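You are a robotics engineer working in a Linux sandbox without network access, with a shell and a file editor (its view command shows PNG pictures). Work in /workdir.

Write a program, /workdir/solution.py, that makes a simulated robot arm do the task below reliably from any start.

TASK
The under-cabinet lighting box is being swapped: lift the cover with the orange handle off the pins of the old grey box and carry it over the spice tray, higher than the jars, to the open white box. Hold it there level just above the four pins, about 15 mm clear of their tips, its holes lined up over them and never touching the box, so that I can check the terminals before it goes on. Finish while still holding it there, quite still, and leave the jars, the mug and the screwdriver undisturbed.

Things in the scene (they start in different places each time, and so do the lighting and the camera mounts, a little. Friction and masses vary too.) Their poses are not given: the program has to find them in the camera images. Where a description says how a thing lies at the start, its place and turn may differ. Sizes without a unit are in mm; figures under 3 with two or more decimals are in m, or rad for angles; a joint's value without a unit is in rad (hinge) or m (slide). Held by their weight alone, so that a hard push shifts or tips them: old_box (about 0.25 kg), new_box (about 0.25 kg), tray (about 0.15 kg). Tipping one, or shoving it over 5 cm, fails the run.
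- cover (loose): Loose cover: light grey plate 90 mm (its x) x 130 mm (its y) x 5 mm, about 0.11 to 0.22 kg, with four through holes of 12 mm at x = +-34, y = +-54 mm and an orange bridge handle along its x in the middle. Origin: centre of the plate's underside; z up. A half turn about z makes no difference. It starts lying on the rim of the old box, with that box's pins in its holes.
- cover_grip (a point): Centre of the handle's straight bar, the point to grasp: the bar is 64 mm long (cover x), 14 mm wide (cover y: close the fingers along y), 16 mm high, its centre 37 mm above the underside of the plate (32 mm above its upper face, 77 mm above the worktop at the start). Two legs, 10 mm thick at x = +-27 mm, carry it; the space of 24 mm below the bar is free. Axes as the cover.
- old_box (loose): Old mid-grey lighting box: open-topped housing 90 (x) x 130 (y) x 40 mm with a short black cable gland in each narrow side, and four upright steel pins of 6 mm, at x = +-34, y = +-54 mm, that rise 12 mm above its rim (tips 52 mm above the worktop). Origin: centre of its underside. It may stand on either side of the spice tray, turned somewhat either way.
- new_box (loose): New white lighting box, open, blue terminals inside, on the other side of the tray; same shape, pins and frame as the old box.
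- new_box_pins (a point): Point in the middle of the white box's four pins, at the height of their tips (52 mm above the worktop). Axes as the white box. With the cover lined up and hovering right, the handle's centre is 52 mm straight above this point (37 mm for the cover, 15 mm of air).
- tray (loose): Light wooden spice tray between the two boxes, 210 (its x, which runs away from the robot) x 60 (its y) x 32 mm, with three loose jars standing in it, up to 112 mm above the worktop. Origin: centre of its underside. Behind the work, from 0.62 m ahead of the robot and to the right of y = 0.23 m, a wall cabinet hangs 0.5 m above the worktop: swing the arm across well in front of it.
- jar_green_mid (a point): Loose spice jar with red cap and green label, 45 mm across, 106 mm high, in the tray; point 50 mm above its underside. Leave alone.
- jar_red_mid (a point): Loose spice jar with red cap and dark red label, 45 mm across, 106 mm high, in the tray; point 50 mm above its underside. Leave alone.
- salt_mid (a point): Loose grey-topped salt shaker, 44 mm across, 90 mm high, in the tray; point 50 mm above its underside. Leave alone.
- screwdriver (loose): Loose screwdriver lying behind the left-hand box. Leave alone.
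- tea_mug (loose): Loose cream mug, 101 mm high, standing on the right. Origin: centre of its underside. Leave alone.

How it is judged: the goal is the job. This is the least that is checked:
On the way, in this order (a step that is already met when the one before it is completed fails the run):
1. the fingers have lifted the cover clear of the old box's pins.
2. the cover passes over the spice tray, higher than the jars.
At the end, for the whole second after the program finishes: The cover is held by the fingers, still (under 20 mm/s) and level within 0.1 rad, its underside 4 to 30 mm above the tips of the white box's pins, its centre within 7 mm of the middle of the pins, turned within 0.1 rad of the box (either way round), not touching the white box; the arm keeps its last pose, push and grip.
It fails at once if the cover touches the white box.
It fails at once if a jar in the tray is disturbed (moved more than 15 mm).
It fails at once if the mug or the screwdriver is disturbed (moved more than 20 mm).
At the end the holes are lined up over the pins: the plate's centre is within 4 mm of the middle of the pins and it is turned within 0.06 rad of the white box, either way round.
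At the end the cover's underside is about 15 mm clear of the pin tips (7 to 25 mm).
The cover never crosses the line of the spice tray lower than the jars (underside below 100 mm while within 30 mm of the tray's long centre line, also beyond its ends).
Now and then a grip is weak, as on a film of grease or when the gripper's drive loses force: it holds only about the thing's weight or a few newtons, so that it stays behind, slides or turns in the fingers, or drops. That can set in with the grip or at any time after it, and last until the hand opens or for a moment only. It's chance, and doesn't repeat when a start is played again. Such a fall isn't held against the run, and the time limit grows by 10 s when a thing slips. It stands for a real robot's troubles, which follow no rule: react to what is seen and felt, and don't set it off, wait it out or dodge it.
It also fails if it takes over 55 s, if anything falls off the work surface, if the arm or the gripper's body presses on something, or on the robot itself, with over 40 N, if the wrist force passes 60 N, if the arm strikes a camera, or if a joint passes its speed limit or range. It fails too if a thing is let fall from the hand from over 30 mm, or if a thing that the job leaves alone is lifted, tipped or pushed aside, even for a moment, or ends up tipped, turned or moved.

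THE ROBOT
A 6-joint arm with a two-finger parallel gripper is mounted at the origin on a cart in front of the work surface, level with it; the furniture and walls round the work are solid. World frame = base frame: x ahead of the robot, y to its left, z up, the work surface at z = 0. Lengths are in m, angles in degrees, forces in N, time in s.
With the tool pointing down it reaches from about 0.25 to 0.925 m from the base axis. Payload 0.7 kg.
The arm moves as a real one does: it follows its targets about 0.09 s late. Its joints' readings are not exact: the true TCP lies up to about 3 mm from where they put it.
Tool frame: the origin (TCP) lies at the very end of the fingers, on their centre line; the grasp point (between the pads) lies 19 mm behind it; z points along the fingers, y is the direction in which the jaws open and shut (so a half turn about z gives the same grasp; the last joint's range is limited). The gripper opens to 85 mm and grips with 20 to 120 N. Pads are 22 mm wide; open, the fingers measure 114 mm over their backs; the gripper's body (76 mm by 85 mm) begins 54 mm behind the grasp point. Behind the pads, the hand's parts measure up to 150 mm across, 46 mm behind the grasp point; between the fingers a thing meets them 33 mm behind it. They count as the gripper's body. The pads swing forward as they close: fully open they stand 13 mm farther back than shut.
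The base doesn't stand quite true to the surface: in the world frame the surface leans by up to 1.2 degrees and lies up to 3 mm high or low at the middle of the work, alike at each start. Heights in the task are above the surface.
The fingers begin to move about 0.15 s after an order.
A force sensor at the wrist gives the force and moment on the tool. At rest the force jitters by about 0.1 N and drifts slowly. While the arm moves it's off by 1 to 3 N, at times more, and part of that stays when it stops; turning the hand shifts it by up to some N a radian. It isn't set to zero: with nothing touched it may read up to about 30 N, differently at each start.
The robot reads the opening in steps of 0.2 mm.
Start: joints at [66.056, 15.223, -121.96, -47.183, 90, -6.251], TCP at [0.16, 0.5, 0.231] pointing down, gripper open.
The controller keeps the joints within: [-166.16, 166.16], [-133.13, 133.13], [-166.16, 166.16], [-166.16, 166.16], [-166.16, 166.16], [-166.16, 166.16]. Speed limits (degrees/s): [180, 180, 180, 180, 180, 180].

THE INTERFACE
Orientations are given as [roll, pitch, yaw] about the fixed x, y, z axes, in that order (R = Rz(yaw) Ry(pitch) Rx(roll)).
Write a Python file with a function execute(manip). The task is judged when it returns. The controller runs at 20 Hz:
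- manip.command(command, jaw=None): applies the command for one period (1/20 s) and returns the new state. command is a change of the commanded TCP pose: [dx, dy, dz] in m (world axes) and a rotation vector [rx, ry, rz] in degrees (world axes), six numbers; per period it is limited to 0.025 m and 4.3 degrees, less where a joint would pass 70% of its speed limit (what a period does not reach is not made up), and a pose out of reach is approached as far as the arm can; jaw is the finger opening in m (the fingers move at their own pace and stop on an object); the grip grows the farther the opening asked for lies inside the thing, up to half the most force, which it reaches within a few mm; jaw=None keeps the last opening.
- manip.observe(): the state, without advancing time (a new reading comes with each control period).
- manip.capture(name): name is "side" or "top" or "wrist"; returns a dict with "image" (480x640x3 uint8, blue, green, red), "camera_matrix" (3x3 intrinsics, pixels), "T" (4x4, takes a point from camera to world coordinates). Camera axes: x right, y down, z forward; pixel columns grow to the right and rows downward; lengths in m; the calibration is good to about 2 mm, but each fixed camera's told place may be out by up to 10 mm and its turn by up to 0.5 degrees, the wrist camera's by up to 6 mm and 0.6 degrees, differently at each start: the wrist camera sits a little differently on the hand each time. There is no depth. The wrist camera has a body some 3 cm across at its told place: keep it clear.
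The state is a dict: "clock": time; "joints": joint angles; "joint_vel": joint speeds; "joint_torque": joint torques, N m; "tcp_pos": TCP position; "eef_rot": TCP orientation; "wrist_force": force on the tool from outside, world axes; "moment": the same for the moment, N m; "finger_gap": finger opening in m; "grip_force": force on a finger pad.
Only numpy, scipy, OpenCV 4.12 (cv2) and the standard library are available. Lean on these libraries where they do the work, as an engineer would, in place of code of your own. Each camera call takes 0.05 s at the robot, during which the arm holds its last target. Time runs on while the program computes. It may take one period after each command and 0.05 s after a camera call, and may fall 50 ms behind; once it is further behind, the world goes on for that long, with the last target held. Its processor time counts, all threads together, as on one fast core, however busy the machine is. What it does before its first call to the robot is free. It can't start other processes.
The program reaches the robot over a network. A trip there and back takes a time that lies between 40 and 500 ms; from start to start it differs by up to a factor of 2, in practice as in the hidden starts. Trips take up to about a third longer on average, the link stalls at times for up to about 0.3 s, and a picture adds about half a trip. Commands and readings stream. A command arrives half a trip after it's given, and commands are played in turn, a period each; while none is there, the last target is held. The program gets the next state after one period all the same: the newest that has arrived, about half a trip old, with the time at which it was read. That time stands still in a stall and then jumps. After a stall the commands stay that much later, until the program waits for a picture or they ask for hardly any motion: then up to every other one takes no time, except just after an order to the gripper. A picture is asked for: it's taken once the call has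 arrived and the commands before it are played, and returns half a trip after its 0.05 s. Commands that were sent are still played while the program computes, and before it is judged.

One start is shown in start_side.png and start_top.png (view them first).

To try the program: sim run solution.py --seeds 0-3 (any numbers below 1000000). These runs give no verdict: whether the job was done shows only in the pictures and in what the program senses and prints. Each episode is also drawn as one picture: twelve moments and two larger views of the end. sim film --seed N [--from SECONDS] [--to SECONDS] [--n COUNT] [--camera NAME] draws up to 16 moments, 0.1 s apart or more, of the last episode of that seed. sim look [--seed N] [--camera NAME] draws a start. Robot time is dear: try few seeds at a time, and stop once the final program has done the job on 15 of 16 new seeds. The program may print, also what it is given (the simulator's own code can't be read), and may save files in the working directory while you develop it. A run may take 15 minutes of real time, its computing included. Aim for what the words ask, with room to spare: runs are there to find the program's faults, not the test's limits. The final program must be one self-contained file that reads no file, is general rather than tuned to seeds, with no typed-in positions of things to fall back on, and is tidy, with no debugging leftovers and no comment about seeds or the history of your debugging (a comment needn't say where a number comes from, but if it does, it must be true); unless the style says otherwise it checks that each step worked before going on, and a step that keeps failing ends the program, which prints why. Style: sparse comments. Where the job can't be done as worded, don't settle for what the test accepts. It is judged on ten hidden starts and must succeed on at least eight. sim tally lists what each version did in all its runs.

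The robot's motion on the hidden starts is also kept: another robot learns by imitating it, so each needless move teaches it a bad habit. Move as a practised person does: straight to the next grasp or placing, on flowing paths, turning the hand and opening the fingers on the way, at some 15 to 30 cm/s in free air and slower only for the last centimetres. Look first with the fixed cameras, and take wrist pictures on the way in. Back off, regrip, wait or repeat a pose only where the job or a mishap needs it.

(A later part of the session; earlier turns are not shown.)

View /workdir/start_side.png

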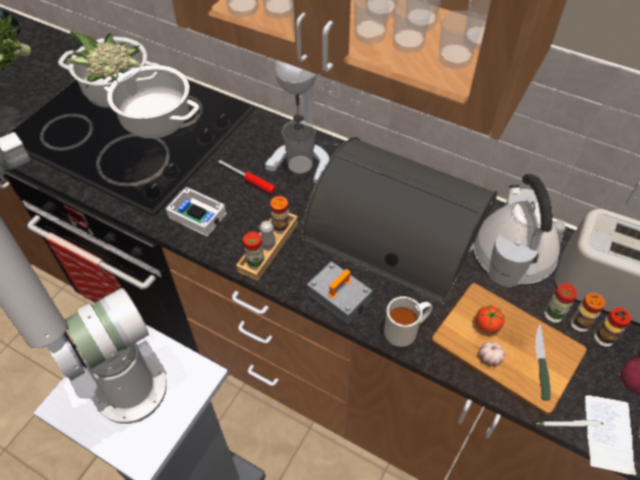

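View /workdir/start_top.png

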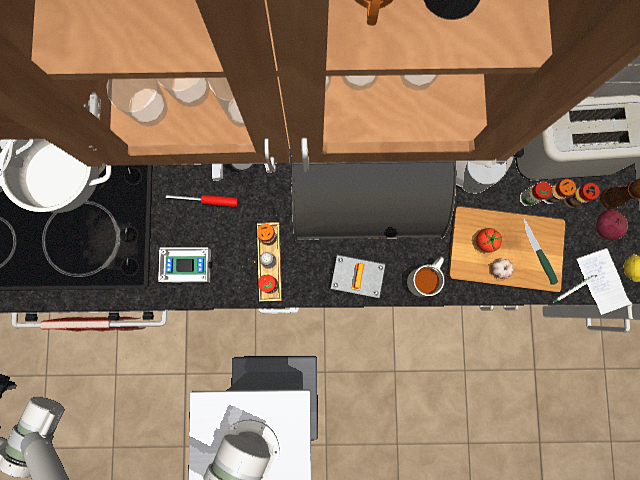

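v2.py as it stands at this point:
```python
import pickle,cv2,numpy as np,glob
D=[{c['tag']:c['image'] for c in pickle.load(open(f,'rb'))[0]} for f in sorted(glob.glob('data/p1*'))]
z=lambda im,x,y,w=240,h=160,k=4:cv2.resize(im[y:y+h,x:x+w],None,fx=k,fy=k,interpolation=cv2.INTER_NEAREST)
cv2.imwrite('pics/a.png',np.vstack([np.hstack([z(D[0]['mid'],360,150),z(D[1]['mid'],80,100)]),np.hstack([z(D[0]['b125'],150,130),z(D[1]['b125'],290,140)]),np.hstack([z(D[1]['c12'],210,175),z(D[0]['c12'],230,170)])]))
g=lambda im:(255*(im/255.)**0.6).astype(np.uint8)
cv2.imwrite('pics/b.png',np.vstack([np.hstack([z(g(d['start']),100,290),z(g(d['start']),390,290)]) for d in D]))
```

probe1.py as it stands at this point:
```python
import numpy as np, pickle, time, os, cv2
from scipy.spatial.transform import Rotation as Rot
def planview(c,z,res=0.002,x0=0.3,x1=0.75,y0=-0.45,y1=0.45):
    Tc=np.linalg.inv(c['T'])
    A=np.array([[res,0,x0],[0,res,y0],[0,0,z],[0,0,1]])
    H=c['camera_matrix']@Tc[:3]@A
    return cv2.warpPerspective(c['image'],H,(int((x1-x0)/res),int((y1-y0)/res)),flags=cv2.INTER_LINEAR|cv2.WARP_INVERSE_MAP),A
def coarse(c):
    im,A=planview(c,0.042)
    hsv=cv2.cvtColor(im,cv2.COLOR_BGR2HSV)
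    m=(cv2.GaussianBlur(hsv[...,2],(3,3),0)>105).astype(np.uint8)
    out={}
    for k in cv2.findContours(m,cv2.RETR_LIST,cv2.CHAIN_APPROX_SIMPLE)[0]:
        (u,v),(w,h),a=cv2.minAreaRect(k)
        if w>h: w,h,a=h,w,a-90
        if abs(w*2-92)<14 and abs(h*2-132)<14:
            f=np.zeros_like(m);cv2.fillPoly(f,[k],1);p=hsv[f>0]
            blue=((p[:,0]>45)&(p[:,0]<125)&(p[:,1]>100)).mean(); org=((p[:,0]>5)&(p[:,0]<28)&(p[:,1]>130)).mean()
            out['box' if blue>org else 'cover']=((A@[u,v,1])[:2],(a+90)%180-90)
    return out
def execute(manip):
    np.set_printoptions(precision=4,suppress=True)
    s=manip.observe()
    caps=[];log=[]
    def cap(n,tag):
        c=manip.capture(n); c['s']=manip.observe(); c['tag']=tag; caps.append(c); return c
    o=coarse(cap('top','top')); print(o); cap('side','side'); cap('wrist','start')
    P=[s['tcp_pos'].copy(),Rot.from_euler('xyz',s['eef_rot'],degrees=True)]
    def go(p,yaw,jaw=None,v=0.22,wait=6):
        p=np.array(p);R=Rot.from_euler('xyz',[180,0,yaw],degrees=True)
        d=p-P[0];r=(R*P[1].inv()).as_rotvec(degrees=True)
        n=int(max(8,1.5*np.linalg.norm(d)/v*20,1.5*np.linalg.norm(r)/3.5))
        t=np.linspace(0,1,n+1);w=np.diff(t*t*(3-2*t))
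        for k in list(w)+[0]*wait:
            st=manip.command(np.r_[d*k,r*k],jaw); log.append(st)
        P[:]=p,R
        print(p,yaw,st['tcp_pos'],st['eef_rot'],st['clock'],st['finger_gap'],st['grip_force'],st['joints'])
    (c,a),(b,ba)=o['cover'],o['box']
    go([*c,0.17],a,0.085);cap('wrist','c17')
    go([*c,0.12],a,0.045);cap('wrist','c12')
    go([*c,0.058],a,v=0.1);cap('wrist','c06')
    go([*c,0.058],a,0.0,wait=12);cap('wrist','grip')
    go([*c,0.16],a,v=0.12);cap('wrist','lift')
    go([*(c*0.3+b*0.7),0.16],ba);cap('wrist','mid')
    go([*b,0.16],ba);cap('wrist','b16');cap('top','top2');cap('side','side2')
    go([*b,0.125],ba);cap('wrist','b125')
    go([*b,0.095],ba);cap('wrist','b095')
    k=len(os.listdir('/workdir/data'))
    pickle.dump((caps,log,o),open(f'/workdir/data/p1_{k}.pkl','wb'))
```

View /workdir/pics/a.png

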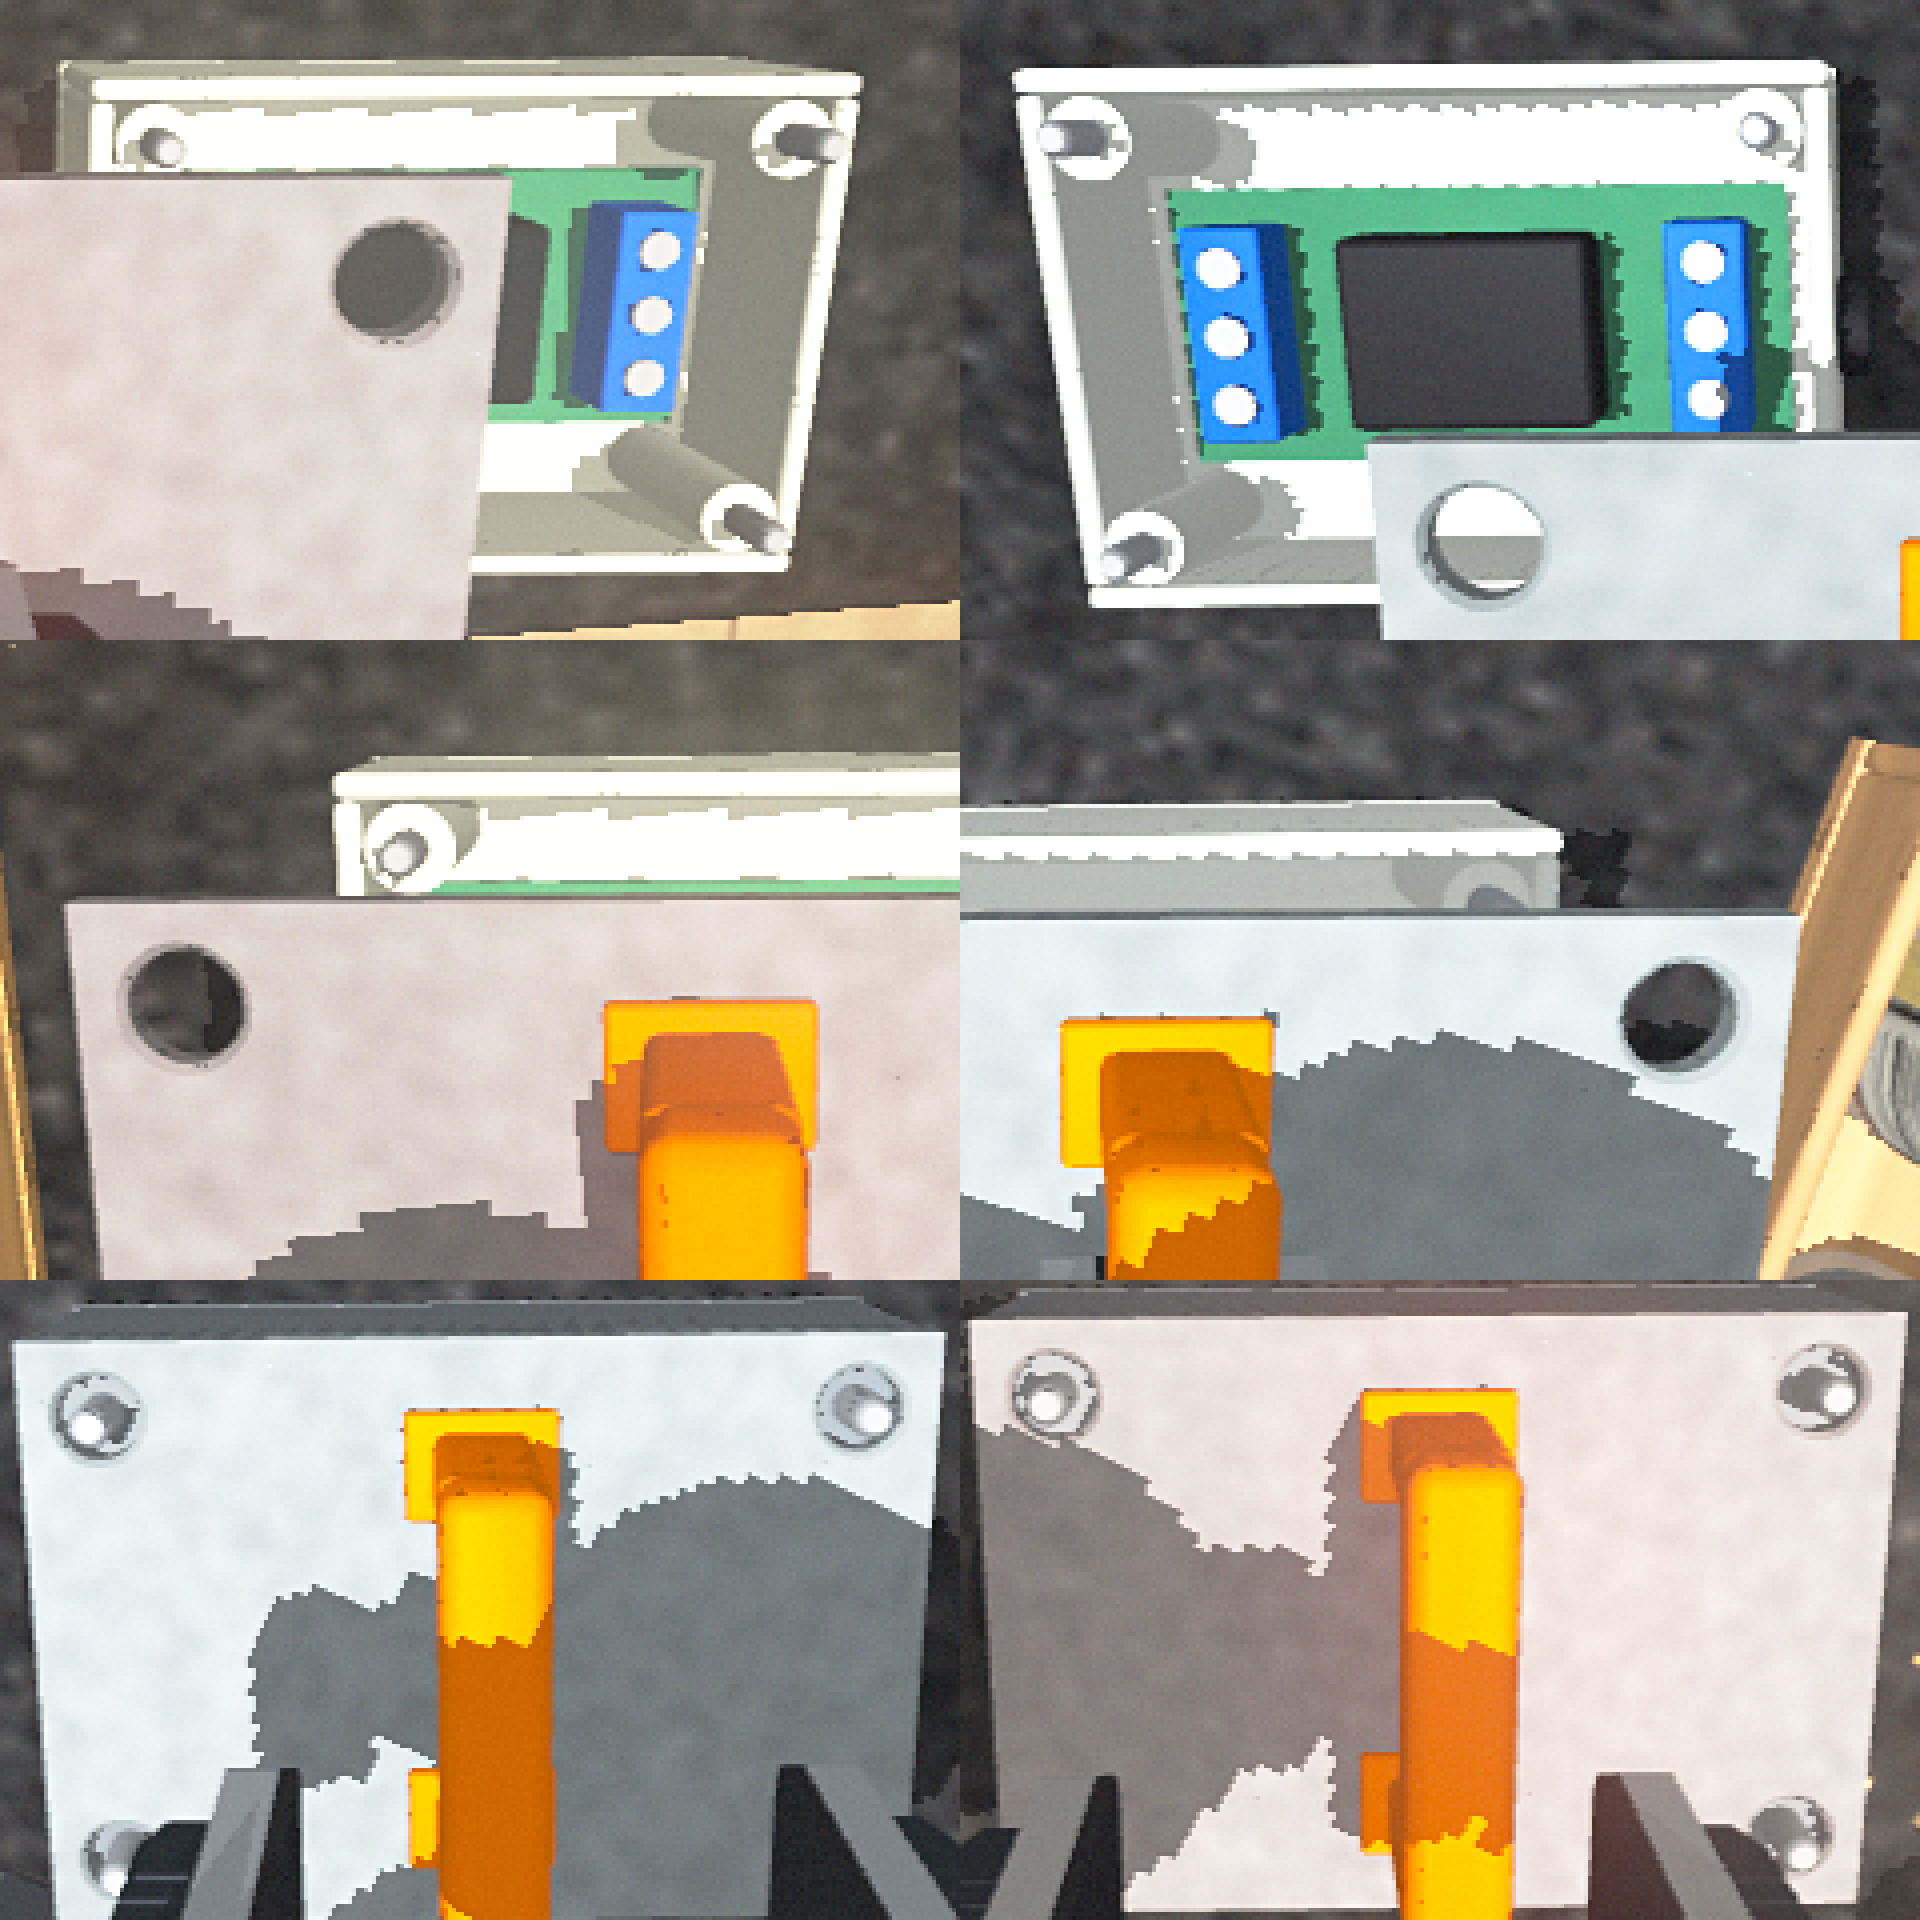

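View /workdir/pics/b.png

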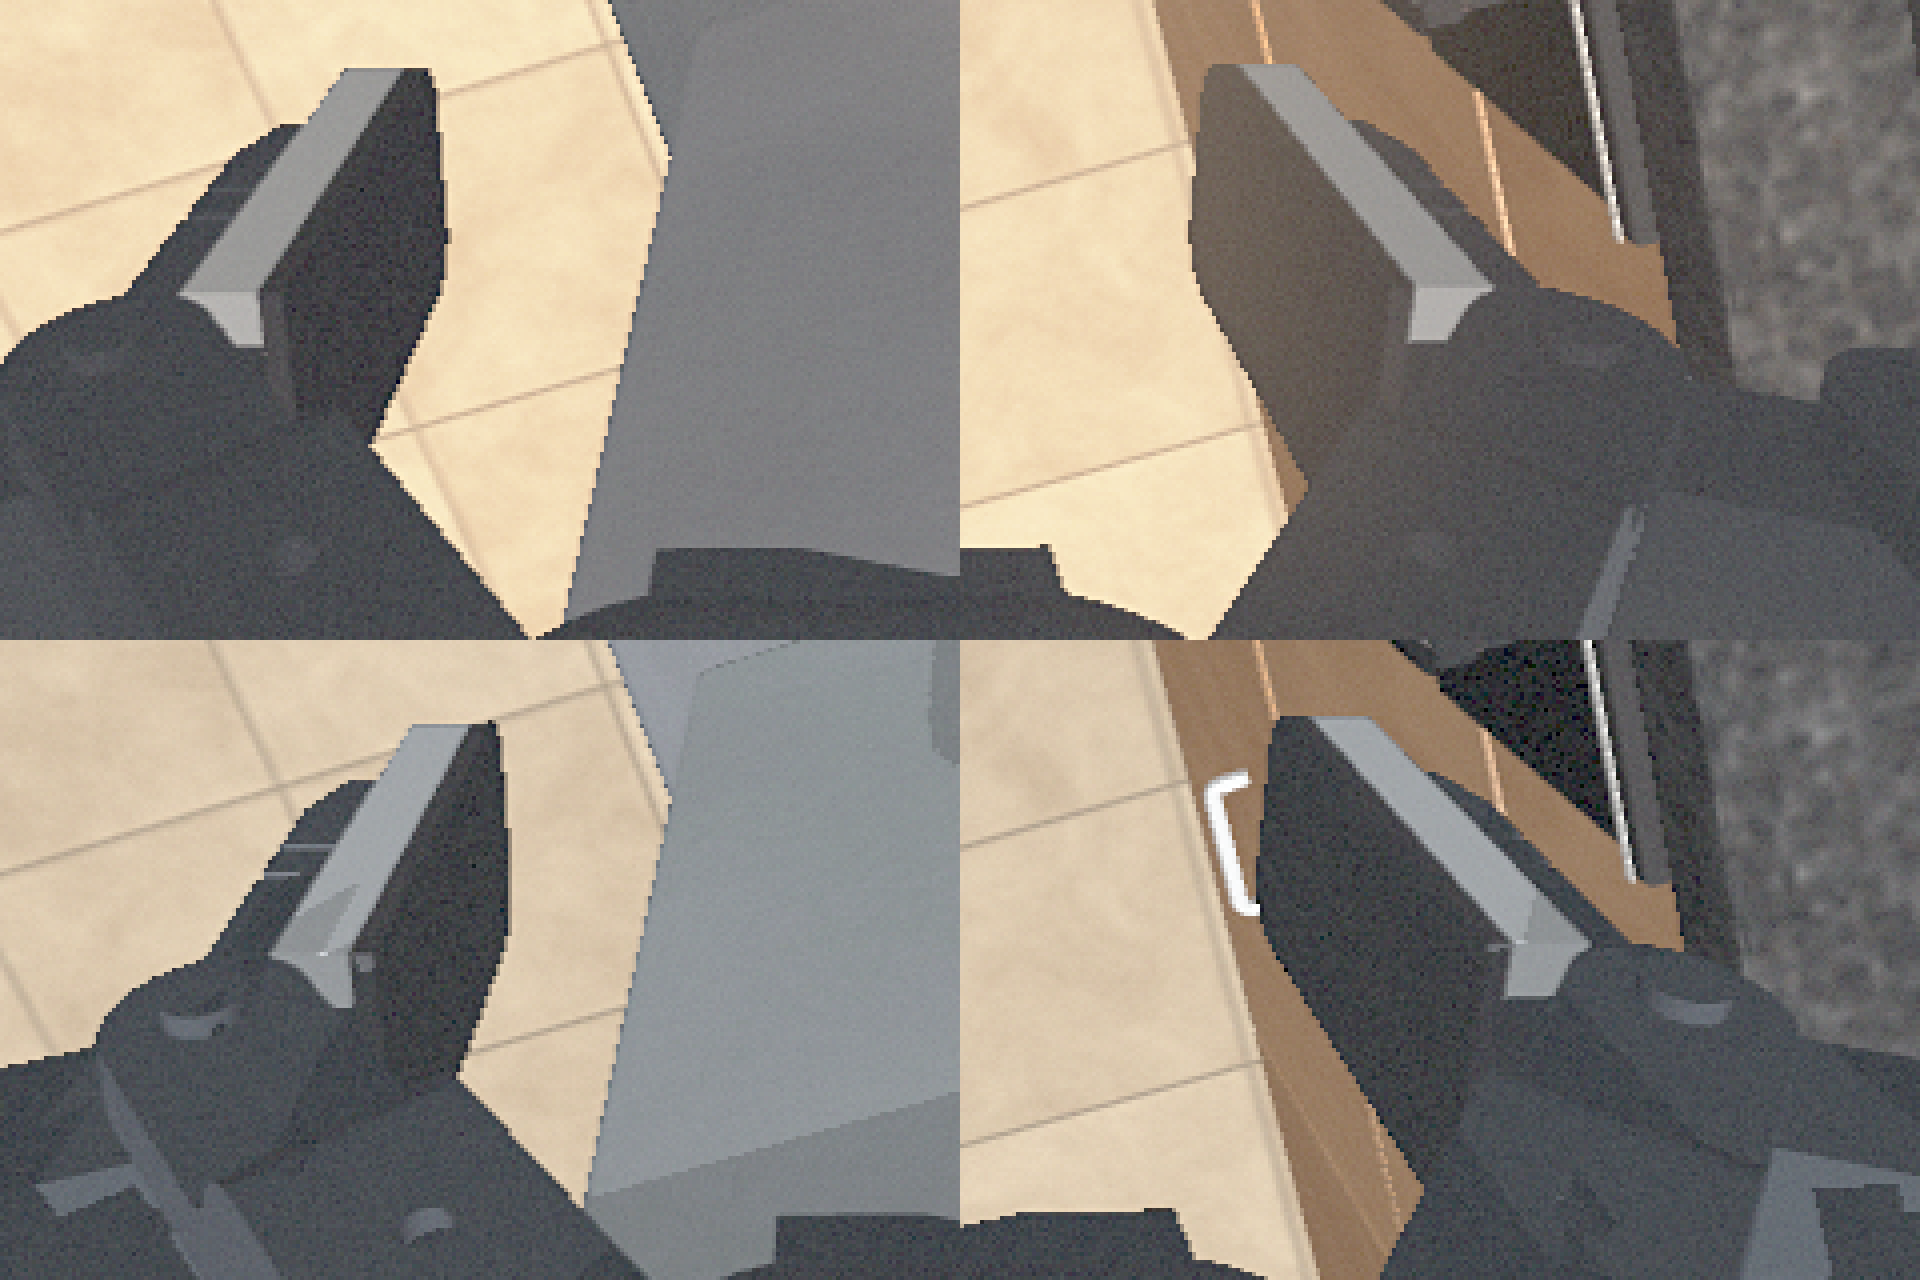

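```bash
cd /workdir; cat > solution.py <<'E'
"""Lift the cover off the old box, carry it over the jars and hold it above the white box's pins."""
from collections import namedtuple
from itertools import combinations, product

import cv2
import numpy as np
from scipy.interpolate import BSpline
from scipy.optimize import least_squares
from scipy.spatial.transform import Rotation

cv2.setNumThreads(1)

PERIOD = 0.05
HALF_X, HALF_Y = 0.045, 0.065
PLATE, RIM, PIN_TIPS, BAR = 0.005, 0.040, 0.052, 0.037
PAD_DEPTH = 0.019
AIR = 0.015
LOOK_Z = 0.15       # TCP height of the picture before the grasp
CLEAR_Z = 0.125     # cover's underside, just over the jars
CARRY_Z = 0.155     # leaves room for the cover to slide in the fingers
OPENING = 0.045
UP = np.array([0.0, 0.0, 1.0])


class Failure(Exception):
    pass


class Slip(Exception):
    pass


def pose(position=(0, 0, 0), roll=0.0, pitch=0.0, yaw=0.0):
    T = np.eye(4)
    T[:3, :3] = Rotation.from_euler("xyz", [roll, pitch, yaw], degrees=True).as_matrix()
    T[:3, 3] = position
    return T


def nudged(T, step):
    D = np.eye(4)
    D[:3, :3] = cv2.Rodrigues(step[3:])[0]
    D[:3, 3] = step[:3]
    return T @ D


def yaw_of(T):
    return np.degrees(np.arctan2(T[1, 0], T[0, 0]))


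def tilt_of(T):
    return np.degrees(np.arccos(min(1.0, abs(T[2, 2]))))


def spread(mm, degrees):
    return np.r_[np.array(mm) / 1000, np.radians(degrees)]


inv = np.linalg.inv
TOOL_ON_COVER = pose((0, 0, BAR - PAD_DEPTH), roll=180)


# Outlines: rows of point, tangent, outward direction and image channel, in the thing's frame.

GREY, ORANGE, DARK = range(3)


def edge(a, b, outward, channel=GREY, step=0.004):
    a, b = np.array(a, float), np.array(b, float)
    length = np.linalg.norm(b - a)
    count = max(2, round(length / step))
    points = a + np.outer((np.arange(count) + 0.5) / count, b - a)
    return np.c_[points, np.tile(np.r_[(b - a) / length, outward, channel], (count, 1))]


def silhouette(low, high, eye, channel=GREY):
    bounds = np.array([low, high])
    facing = [eye < bounds[0], eye > bounds[1]]
    rows = []
    for (i, j), side_i, side_j in product(combinations(range(3), 2), (0, 1), (0, 1)):
        if facing[side_i][i] != facing[side_j][j]:
            ends, outward = bounds.copy(), np.zeros(3)
            ends[:, i], ends[:, j] = bounds[side_i, i], bounds[side_j, j]
            outward[i], outward[j] = 2 * side_i - 1, 2 * side_j - 1
            rows.append(edge(*ends, outward, channel))
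    return np.vstack(rows)


def box_outline(eye):
    return silhouette((-HALF_X, -HALF_Y, 0), (HALF_X, HALF_Y, RIM), eye)


def cover_outline(eye):
    rows = []
    for s in (-1, 1):
        rows.append(edge((s * HALF_X, -HALF_Y, PLATE), (s * HALF_X, HALF_Y, PLATE), (s, 0, 0)))
        rows.append(edge((-HALF_X, s * HALF_Y, PLATE), (HALF_X, s * HALF_Y, PLATE), (0, s, 0)))
    bar = silhouette((-0.018, -0.007, BAR - 0.006), (0.018, 0.007, BAR + 0.006), eye, ORANGE)
    return np.vstack(rows + [bar[bar[:, 3] != 0]])


def held_outline(eye):
    rows = cover_outline(eye)
    return rows[rows[:, 0] > -0.008]


def open_pads_outline(eye):
    rows, tip = [], -0.013
    for s in (-1, 1):
        y = s * 0.0425
        rows.append(edge((-0.010, y, tip), (0.003, y, tip), (0, -s, 1), DARK, 0.001))
        rows.append(edge((-0.011, y, tip - 0.003), (-0.011, y, tip - 0.02), (-1, -s, 0), DARK, 0.002))
        rows.append(edge((0.011, y + s * 0.001, tip), (0.011, y + s * 0.004, tip), (1, 0, 1), DARK, 0.0005))
    return np.vstack(rows)


Fit = namedtuple("Fit", "pose support")


class View:
    """A picture, with the means to fit the outline of a known thing to its edges."""

    def __init__(self, shot, camera):
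        self.image, self.K, self.camera = shot["image"], shot["camera_matrix"], camera
        self.projection = self.K @ inv(camera)[:3]
        blue, _, red = cv2.split(cv2.GaussianBlur(self.image.astype(np.float32), (0, 0), 0.7))
        self.channels = [np.log(blue + 40), np.log((red + 40) / (blue + 40)), -np.log(red + 40)]
        self.visible = np.ones(blue.shape, np.float32)

    def project(self, T, points):
        P = self.projection @ T
        h = points @ P[:, :3].T + P[:, 3]
        return h[:, :2] / h[:, 2:]

    def on_plane(self, pixels, z):
        rays = np.c_[pixels, np.ones(len(pixels))] @ (self.camera[:3, :3] @ inv(self.K)).T
        return self.camera[:3, 3] + rays * (z - self.camera[2, 3]) / rays[:, 2:]

    def hide_cover(self, cover):
        corners = np.array(list(product((-0.15, HALF_X + 0.002), (-HALF_Y - 0.002, HALF_Y + 0.002), (0, PLATE))))
        cv2.fillConvexPoly(self.visible, cv2.convexHull(self.project(cover, corners).round().astype(np.int32)), 0)

    def blobs(self, low, high):
        mask = cv2.inRange(cv2.cvtColor(self.image, cv2.COLOR_BGR2HSV), low, high)
        mask = cv2.morphologyEx(mask, cv2.MORPH_CLOSE, np.ones((3, 3), np.uint8))
        contours = cv2.findContours(mask, cv2.RETR_EXTERNAL, cv2.CHAIN_APPROX_SIMPLE)[0]
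        return [c[:, 0] for c in contours if cv2.contourArea(c) > 40]

    def rectangle(self, blob, z):
        """Centre, length, width and heading of a blob, if it lies at height z."""
        flat = self.on_plane(blob, z)[:, :2].astype(np.float32)
        centre, (length, width), heading = cv2.minAreaRect(flat * 1000)
        if length < width:
            length, width, heading = width, length, heading + 90
        return np.r_[np.array(centre) / 1000, z], length / 1000, width / 1000, heading

    def edges_near(self, outline, T, reach):
        rows = outline((inv(T) @ self.camera)[:3, 3])
        points = rows[:, :3]
        pixels = self.project(T, points)
        normals = (self.project(T, points + 1e-3 * rows[:, 3:6]) - pixels) @ [[0, 1], [-1, 0]]
        outward = self.project(T, points + 1e-3 * rows[:, 6:9]) - pixels
        normals *= (np.sign((normals * outward).sum(1)) / (np.linalg.norm(normals, axis=1) + 1e-9))[:, None]
        steps = np.arange(-reach - 1, reach + 1.01, 0.25)
        grid = (pixels[:, None] + normals[:, None] * steps[:, None]).astype(np.float32)
        profiles = np.array([cv2.remap(c, grid, None, cv2.INTER_LINEAR) for c in self.channels])
        profiles = profiles[rows[:, 9].astype(int), np.arange(len(rows))]
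        visible = cv2.remap(self.visible, grid, None, cv2.INTER_LINEAR) > 0.99
        drop = (profiles[:, :-8] - profiles[:, 8:]) * visible[:, :-8] * visible[:, 8:]
        drop = np.maximum(drop, -0.4 * drop)
        offsets = steps[4:-4][drop.argmax(1)]
        seen = visible[:, len(steps) // 2]
        found = seen & (drop.max(1) > 0.08) & (np.abs(offsets) < reach)
        return points[found], (pixels + normals * offsets[:, None])[found], normals[found], seen.sum()

    def fit(self, outline, guess, sigma, reaches=(14, 8, 4, 3)):
        step = np.zeros(6)
        for reach in reaches:
            points, targets, normals, seen = self.edges_near(outline, nudged(guess, step * sigma), reach)
            if len(points) < 15:
                return Fit(guess, 0.0)

            def misses(x):
                return ((self.project(nudged(guess, x * sigma), points) - targets) * normals).sum(1)

            def residuals(x):
                r = misses(x) / (reach / 4)
                return np.r_[np.sign(r) * np.sqrt(np.log1p(r * r)), x]

            step = least_squares(residuals, step, method="lm", xtol=1e-2, ftol=1e-3, max_nfev=60).x
        return Fit(nudged(guess, step * sigma), (np.abs(misses(step)) < 1.0).sum() / seen)

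    def best_fit(self, outline, guesses, sigma, enough=0.8, **options):
        best = Fit(None, 0.0)
        for guess in guesses:
            best = max(best, self.fit(outline, guess, sigma, **options), key=lambda f: f.support)
            if best.support >= enough:
                break
        return best
E
cat > t1.py <<'E'
from solution import *
import pickle,glob,time
np.set_printoptions(precision=1,suppress=True)
def show(T): return np.r_[T[:3,3]*1000,Rotation.from_matrix(T[:3,:3]).as_euler('xyz',degrees=True)]
def draw(v,outline,T,im=None):
    im=v.image.copy() if im is None else im
    for p in v.project(T,outline((inv(T)@v.camera)[:3,3])[:,:3]): 
        if 0<=p[0]<639 and 0<=p[1]<479: im[int(round(p[1])),int(round(p[0]))]=(255,0,255)
    return im
if __name__=='__main__':
  ims=[]
  for f in sorted(glob.glob('data/p1*')):
    caps,log,o=pickle.load(open(f,'rb'));D={c['tag']:c for c in caps}
    s=D['start']['s'];tool=pose(s['tcp_pos'],*s['eef_rot']);told=inv(tool)@D['start']['T']
    v=View(D['start'],told);t=time.time()
    r=v.best_fit(open_pads_outline,[pose((0,y,0)) for y in (0,.004,-.004)],spread((6,6,6),(.01,.01,.01)),reaches=(22,12,6,3))
    print('pads',show(r.pose),r.support,time.time()-t);ims.append(draw(v,open_pads_outline,r.pose))
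    mount=inv(r.pose)@told
    V=lambda k:View(D[k],D[k]['T']@inv(told)@mount)
    for k in ('c17','c12','c06'):
        t=time.time();v=V(k);r=v.fit(cover_outline,pose([*o['cover'][0],RIM],yaw=o['cover'][1]),spread((15,15,8),(2,2,5)),reaches=(24,14,8,4,3))
        print(k,show(r.pose),r.support,time.time()-t)
        if k=='c17':ims.append(draw(v,cover_outline,r.pose))
    for k in ('grip','lift','mid','b16','b125','b095'):
        v=V(k);tool=v.camera@inv(mount)
        r=v.fit(held_outline,tool@inv(TOOL_ON_COVER),spread((8,2,8),(1,8,1)),reaches=(20,14,8,4,3))
        print(k,'held',show(inv(tool@inv(TOOL_ON_COVER))@r.pose),round(r.support,2),end=' ')
        if k[0] in 'mb':
            v.hide_cover(r.pose)
            b=v.fit(box_outline,pose([*o['box'][0],0],yaw=o['box'][1]),spread((10,10,5),(.7,.7,3)),reaches=(20,14,8,4,3))
            print('box',show(b.pose@pose((0,0,PIN_TIPS))),round(b.support,2),end='')
            if k in('mid','b095'):ims.append(draw(v,box_outline,b.pose,draw(v,held_outline,r.pose)))
        print()
  ims=[cv2.resize(i[90:400,80:600],None,fx=1.8,fy=1.8,interpolation=cv2.INTER_NEAREST) for i in ims]
  cv2.imwrite('pics/a.png',np.hstack([np.vstack(ims[:4]),np.vstack(ims[4:])]))
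E
python3 t1.py
```

View /workdir/pics/a.png

```text
pads [-2.2 -4.2 -2.3  0.  -0.  -0. ] 0.5925925925925926 0.020586252212524414
c17 [493.8  80.3  36.    0.5   0.9  29.5] 0.9285714285714286 0.01205587387084961
c12 [494.1  80.3  35.6   0.4   1.1  29.5] 0.7857142857142857 0.010797262191772461
c06 [489.2  94.   41.4  -0.3  -3.3  29.5] 0.3968253968253968 0.012295961380004883
grip held [-0.2  0.5 -5.   0.4  0.8  0.2] 0.89 
lift held [-0.3  0.3 -5.1  0.4  1.5  0.1] 0.86 
mid held [-0.1  0.4 -5.2  0.5  1.2 -0.1] 0.85 box [ 446.6 -225.4   45.2   -0.     0.8   -3.9] 0.98
b16 held [-0.3  0.4 -5.4  0.4  0.8  0.1] 0.85 box [ 445.3 -225.    44.7    0.1   -0.    -3.9] 0.73
b125 held [-0.3  0.3 -5.1  0.5  1.3  0.2] 0.83 box [ 445.5 -225.2   44.5    0.1   -0.2   -3.8] 0.93
b095 held [-0.4  0.3 -5.4  0.4  0.9  0.1] 0.86 box [ 446.9 -217.7   51.    -0.2    0.1   -3.7] 0.61
pads [-3.2  1.5 -2.8 -0.  -0.  -0. ] 0.6111111111111112 0.02019023895263672
c17 [ 458.  -197.2   36.1    1.4    0.7   26. ] 0.9444444444444444 0.013018608093261719
c12 [ 458.5 -197.6   35.5    1.3    1.1   26. ] 0.8095238095238095 0.012760162353515625
c06 [ 459.  -198.    35.1    1.1    0.8   26. ] 0.6984126984126984 0.011395931243896484
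grip held [-5.2  0.6 -5.4  0.8  0.8  0.2] 0.89 
lift held [-5.2  0.4 -5.4  0.5  1.   0.2] 0.89 
mid held [-4.8  0.3 -5.6  0.5 -0.1  0.6] 0.72 box [492.5 116.2  48.1   0.    0.7  20.1] 0.96
b16 held [-5.3  0.4 -5.2  0.4  1.4  0.3] 0.81 box [492.3 115.5  46.4   0.1  -0.4  20.1] 1.0
b125 held [ 6.6  0.3 -5.6  0.6  0.6  0.5] 0.64 box [500.7 114.7  52.    0.    0.   19.5] 0.0
b095 held [ 4.5  0.3 -5.4  0.6  1.   0.6] 0.65 box [500.7 114.7  52.    0.    0.   19.5] 0.0
```

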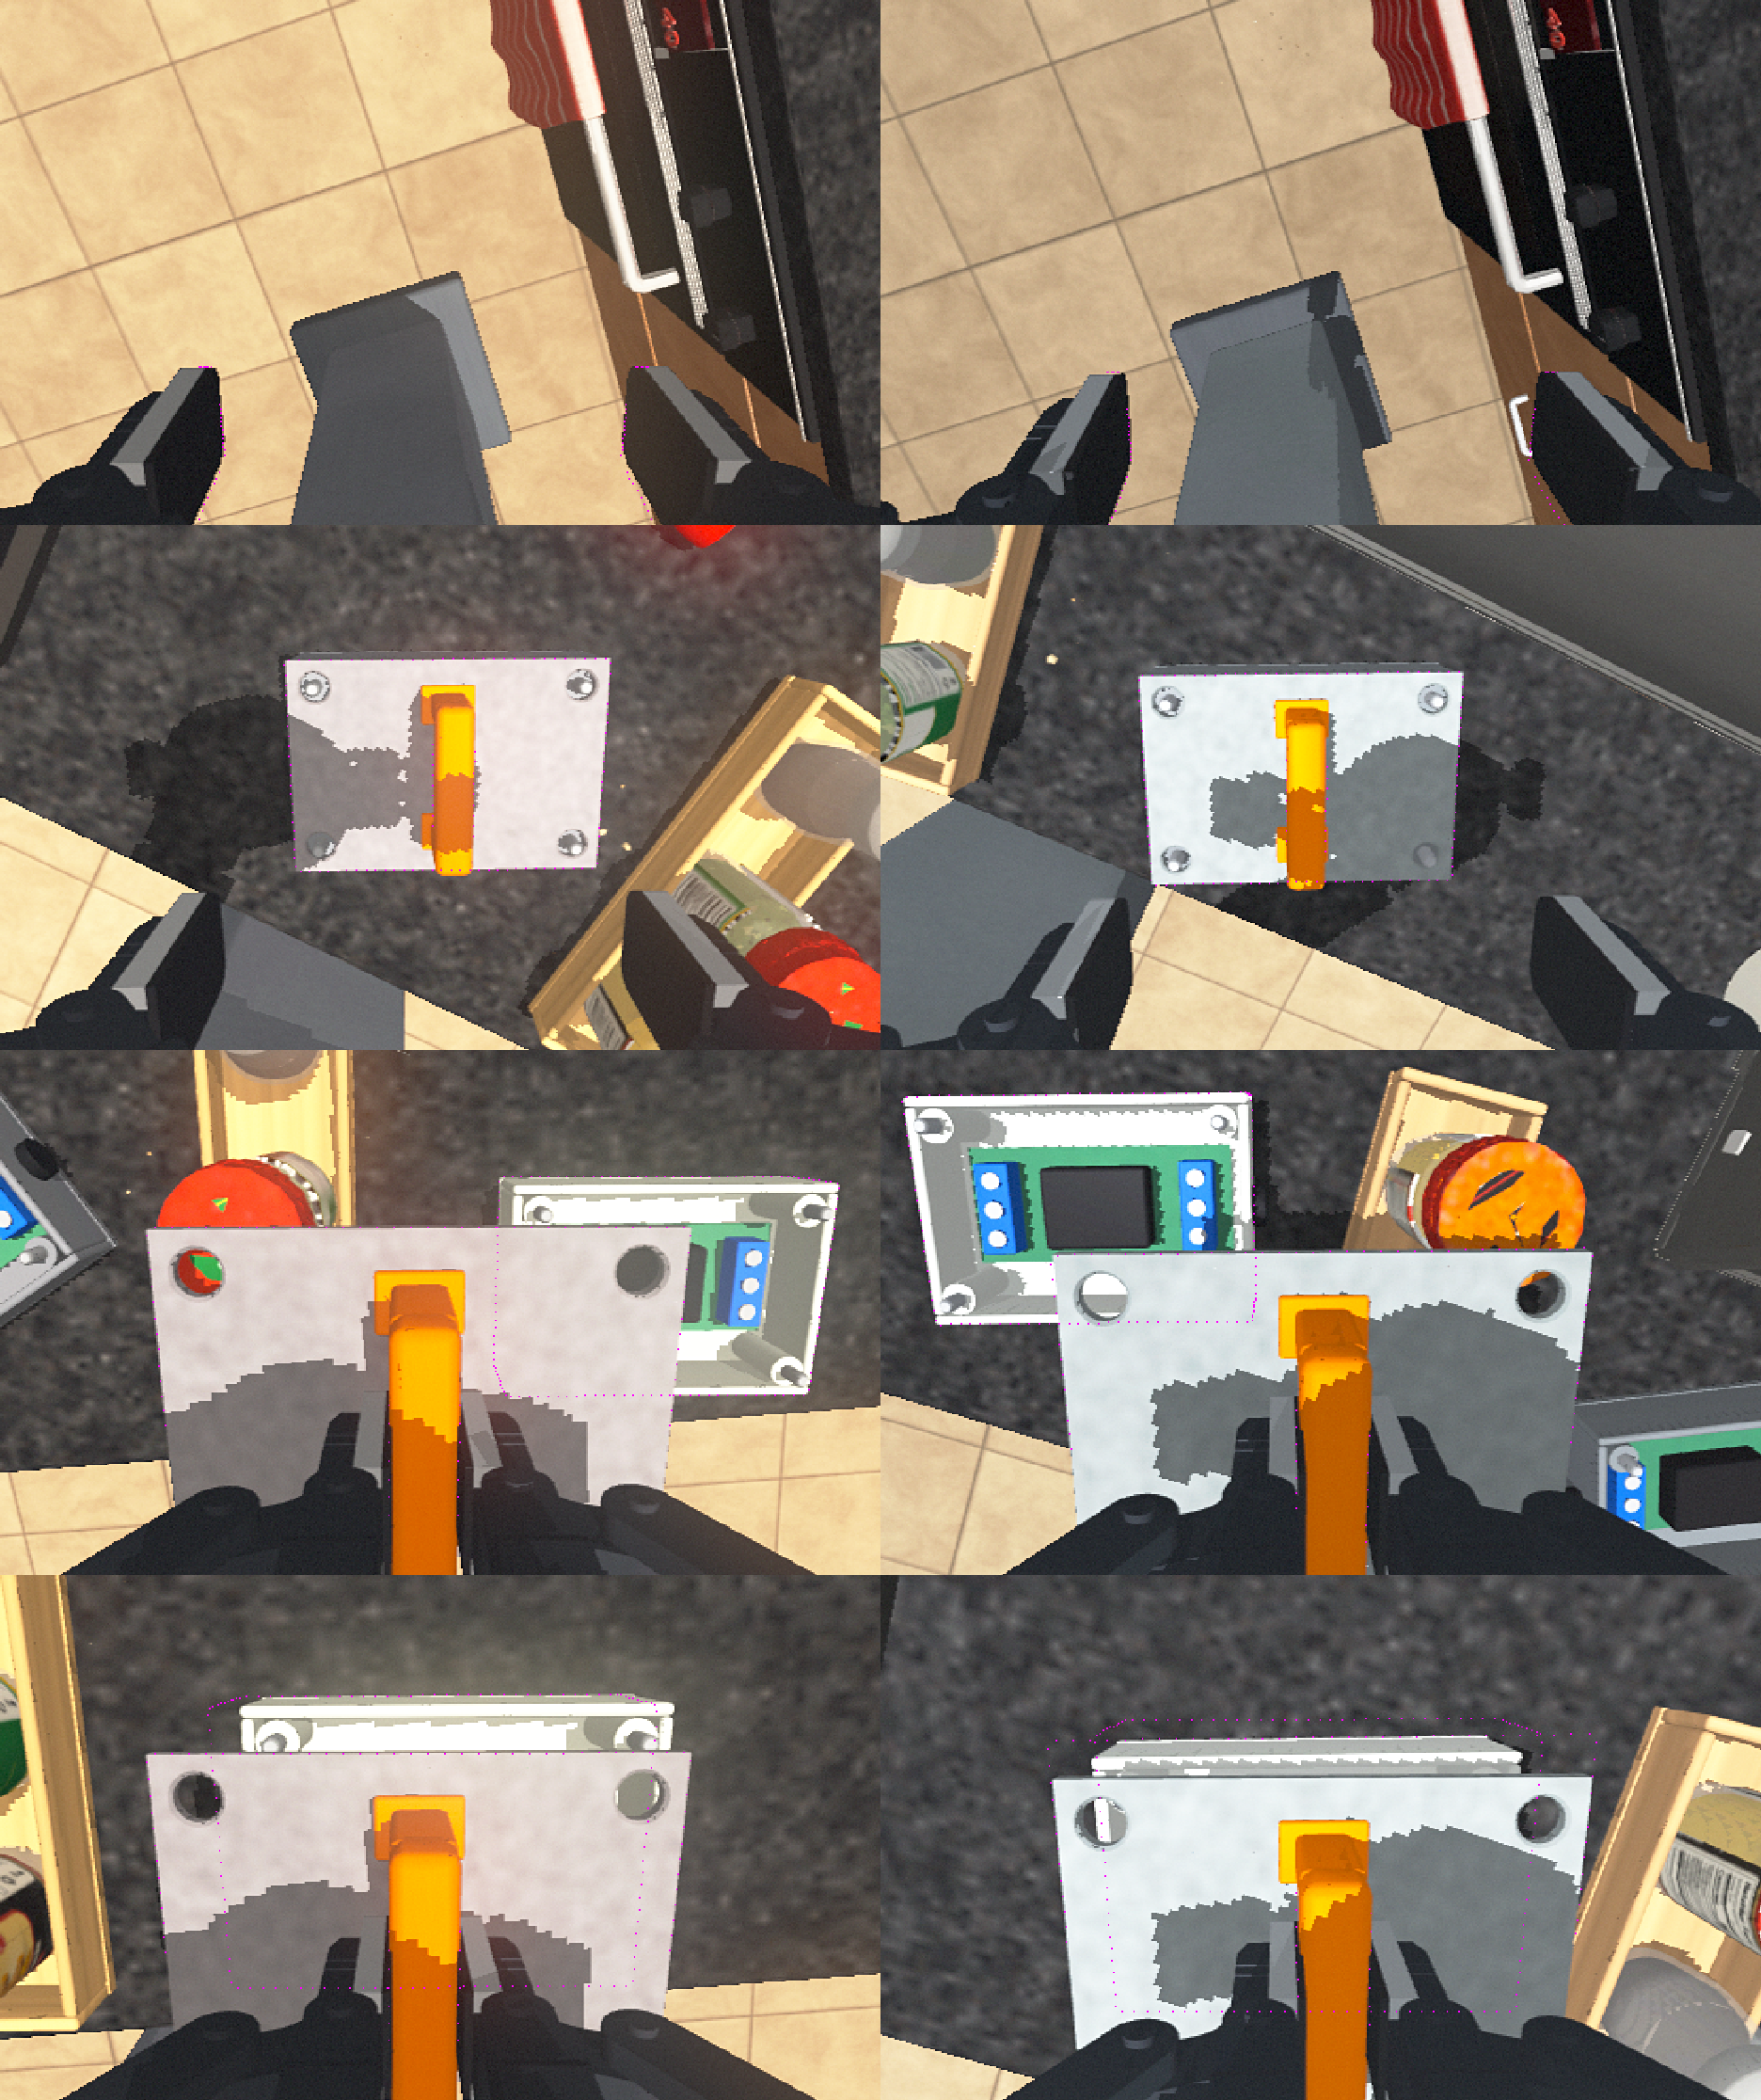

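```bash
cd /workdir; python3 - <<'E'
s=open('probe1.py').read()
s=s.replace("def go(p,yaw,jaw=None,v=0.22,wait=6):","def go(p,yaw,jaw=None,v=0.25,wait=5,tilt=(0,0)):").replace("[180,0,yaw]","[180+tilt[0],tilt[1],yaw]")
i=s.index("    go([*c,0.17]");j=s.index("    k=len(os")
s=s[:i]+'''    go([*c,0.17],a,0.085);cap('wrist','h0')
    for n,(y,t) in enumerate([(50,(0,0)),(-50,(0,0)),(0,(20,0)),(0,(-20,0)),(0,(0,15)),(0,(0,-12))]):
        R=Rot.from_euler('xyz',[t[0],t[1],a+y],degrees=True)
        go(np.r_[c,0.05]+R.apply([-0.01,0,0.125]),a+y,tilt=t);cap('wrist',f'h{n+1}')
'''+s[j:].replace('p1_','p2_')
s=s.replace("        print(p,yaw,","        0 and print(p,yaw,")
open('probe2.py','w').write(s)
E
sim run probe2.py --seeds 5
cat > t2.py <<'E'
from t1 import *
caps,log,o=pickle.load(open(sorted(glob.glob('data/p2*'))[-1],'rb'));D={c['tag']:c for c in caps}
s=D['start']['s'];tool=pose(s['tcp_pos'],*s['eef_rot']);told=inv(tool)@D['start']['T']
v=View(D['start'],told)
r=v.best_fit(open_pads_outline,[pose((0,y,0)) for y in (0,.004,-.004)],spread((6,6,6),(.01,.01,.01)),reaches=(22,12,6,3))
print('pads',show(r.pose),r.support);mount=inv(r.pose)@told
obs=[];g=pose([*o['cover'][0],RIM],yaw=o['cover'][1])
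for k in range(7):
    c=D[f'h{k}'];tool=c['T']@inv(told);v=View(c,tool@mount)
    r=v.fit(cover_outline,g,spread((15,15,8),(2,2,5)),reaches=(24,14,8,4,3));g=r.pose
    print(show(r.pose),r.support);obs.append((tool,v,v.edges_near(cover_outline,r.pose,2)))
def res(x):
    out=[]
    for tool,v,(p,t,n,_) in obs:
        v.projection=v.K@inv(tool@nudged(np.eye(4),x[:6])@told)[:3]
        out.append(((v.project(nudged(g,x[6:12]),p)-t)*n).sum(1))
    return np.concatenate(out)
x=least_squares(res,np.zeros(12),loss='soft_l1',f_scale=.5,x_scale=1e-3).x
true=nudged(np.eye(4),x[:6])@told
print('cam',true[:3,3]*1000,'told',told[:3,3]*1000,'pad',mount[:3,3]*1000,np.degrees(x[3:6]),'rms',res(x).std(),show(nudged(g,x[6:])))
v=View(D['start'],true)
im=cv2.resize(draw(v,open_pads_outline,np.eye(4))[290:420,150:560],None,fx=4,fy=4,interpolation=cv2.INTER_NEAREST);cv2.imwrite('pics/a.png',im)
pickle.dump((true,told),open('true.pkl','wb'))
E
python3 t2.py; mkdir -p tops; for s in $(seq 10 39); do p=$(sim look --seed $s --camera top | sed 's/picture: //'); mv $p tops/$s.png; done; ls tops | wc -l; sim tally
```

View /workdir/pics/a.png

```text
seed 5: ran (14.77 s)
  peaks (forces smoothed over 0.04 s; joint_speed as a share of its limit): {'wrist_N': 1.9, 'joint_speed': 0.7}
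  printed:
    {'cover': (array([0.5005, 0.1382]), 8.130102157592773), 'box': (array([ 0.4427, -0.267 ]), -12.264778137207031)}
seed 5 drawn, picture: /workdir/pics/film_5_5.png
1 run
pads [ 4.2  1.3  1.3 -0.  -0.   0. ] 0.6296296296296297
[500.1 138.3  36.7   0.2   1.    8.6] 0.9285714285714286
[499.4 139.2  36.3  -0.3   1.4   8.6] 0.9285714285714286
[499.8 137.1  36.4   0.6   1.5   8.6] 0.9285714285714286
[499.8 138.9  36.2   0.6   1.5   8.7] 0.873015873015873
[500.3 137.7  36.5  -0.3   1.5   8.6] 0.9206349206349206
[499.7 138.2  36.5   0.4   0.8   8.6] 0.9365079365079365
[500.3 138.4  36.6  -0.1   1.2   8.6] 0.9682539682539683
cam [  62.5   -8.3 -145.1] told [  69.3   -7.9 -142. ] pad [  65.1   -9.2 -143.2] [ 0.2  0.3 -0.3] rms 0.4515763972738573 [498.7 138.   38.2   0.3   0.9   8.9]
30
version 1, probe0.py: 2 runs, on seeds 0-1; peak wrist force 0 N, highest fall 0 mm, largest shift of a thing to be left alone 0 mm
version 2, probe1.py: 2 runs, on seeds 0-1; peak wrist force 6 N, highest fall 0 mm, largest shift of a thing to be left alone 0 mm
version 3, probe2.py: 1 runs, on seeds 5; peak wrist force 2 N, highest fall 0 mm, largest shift of a thing to be left alone 0 mm
The program as it stands hasn't run.
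```

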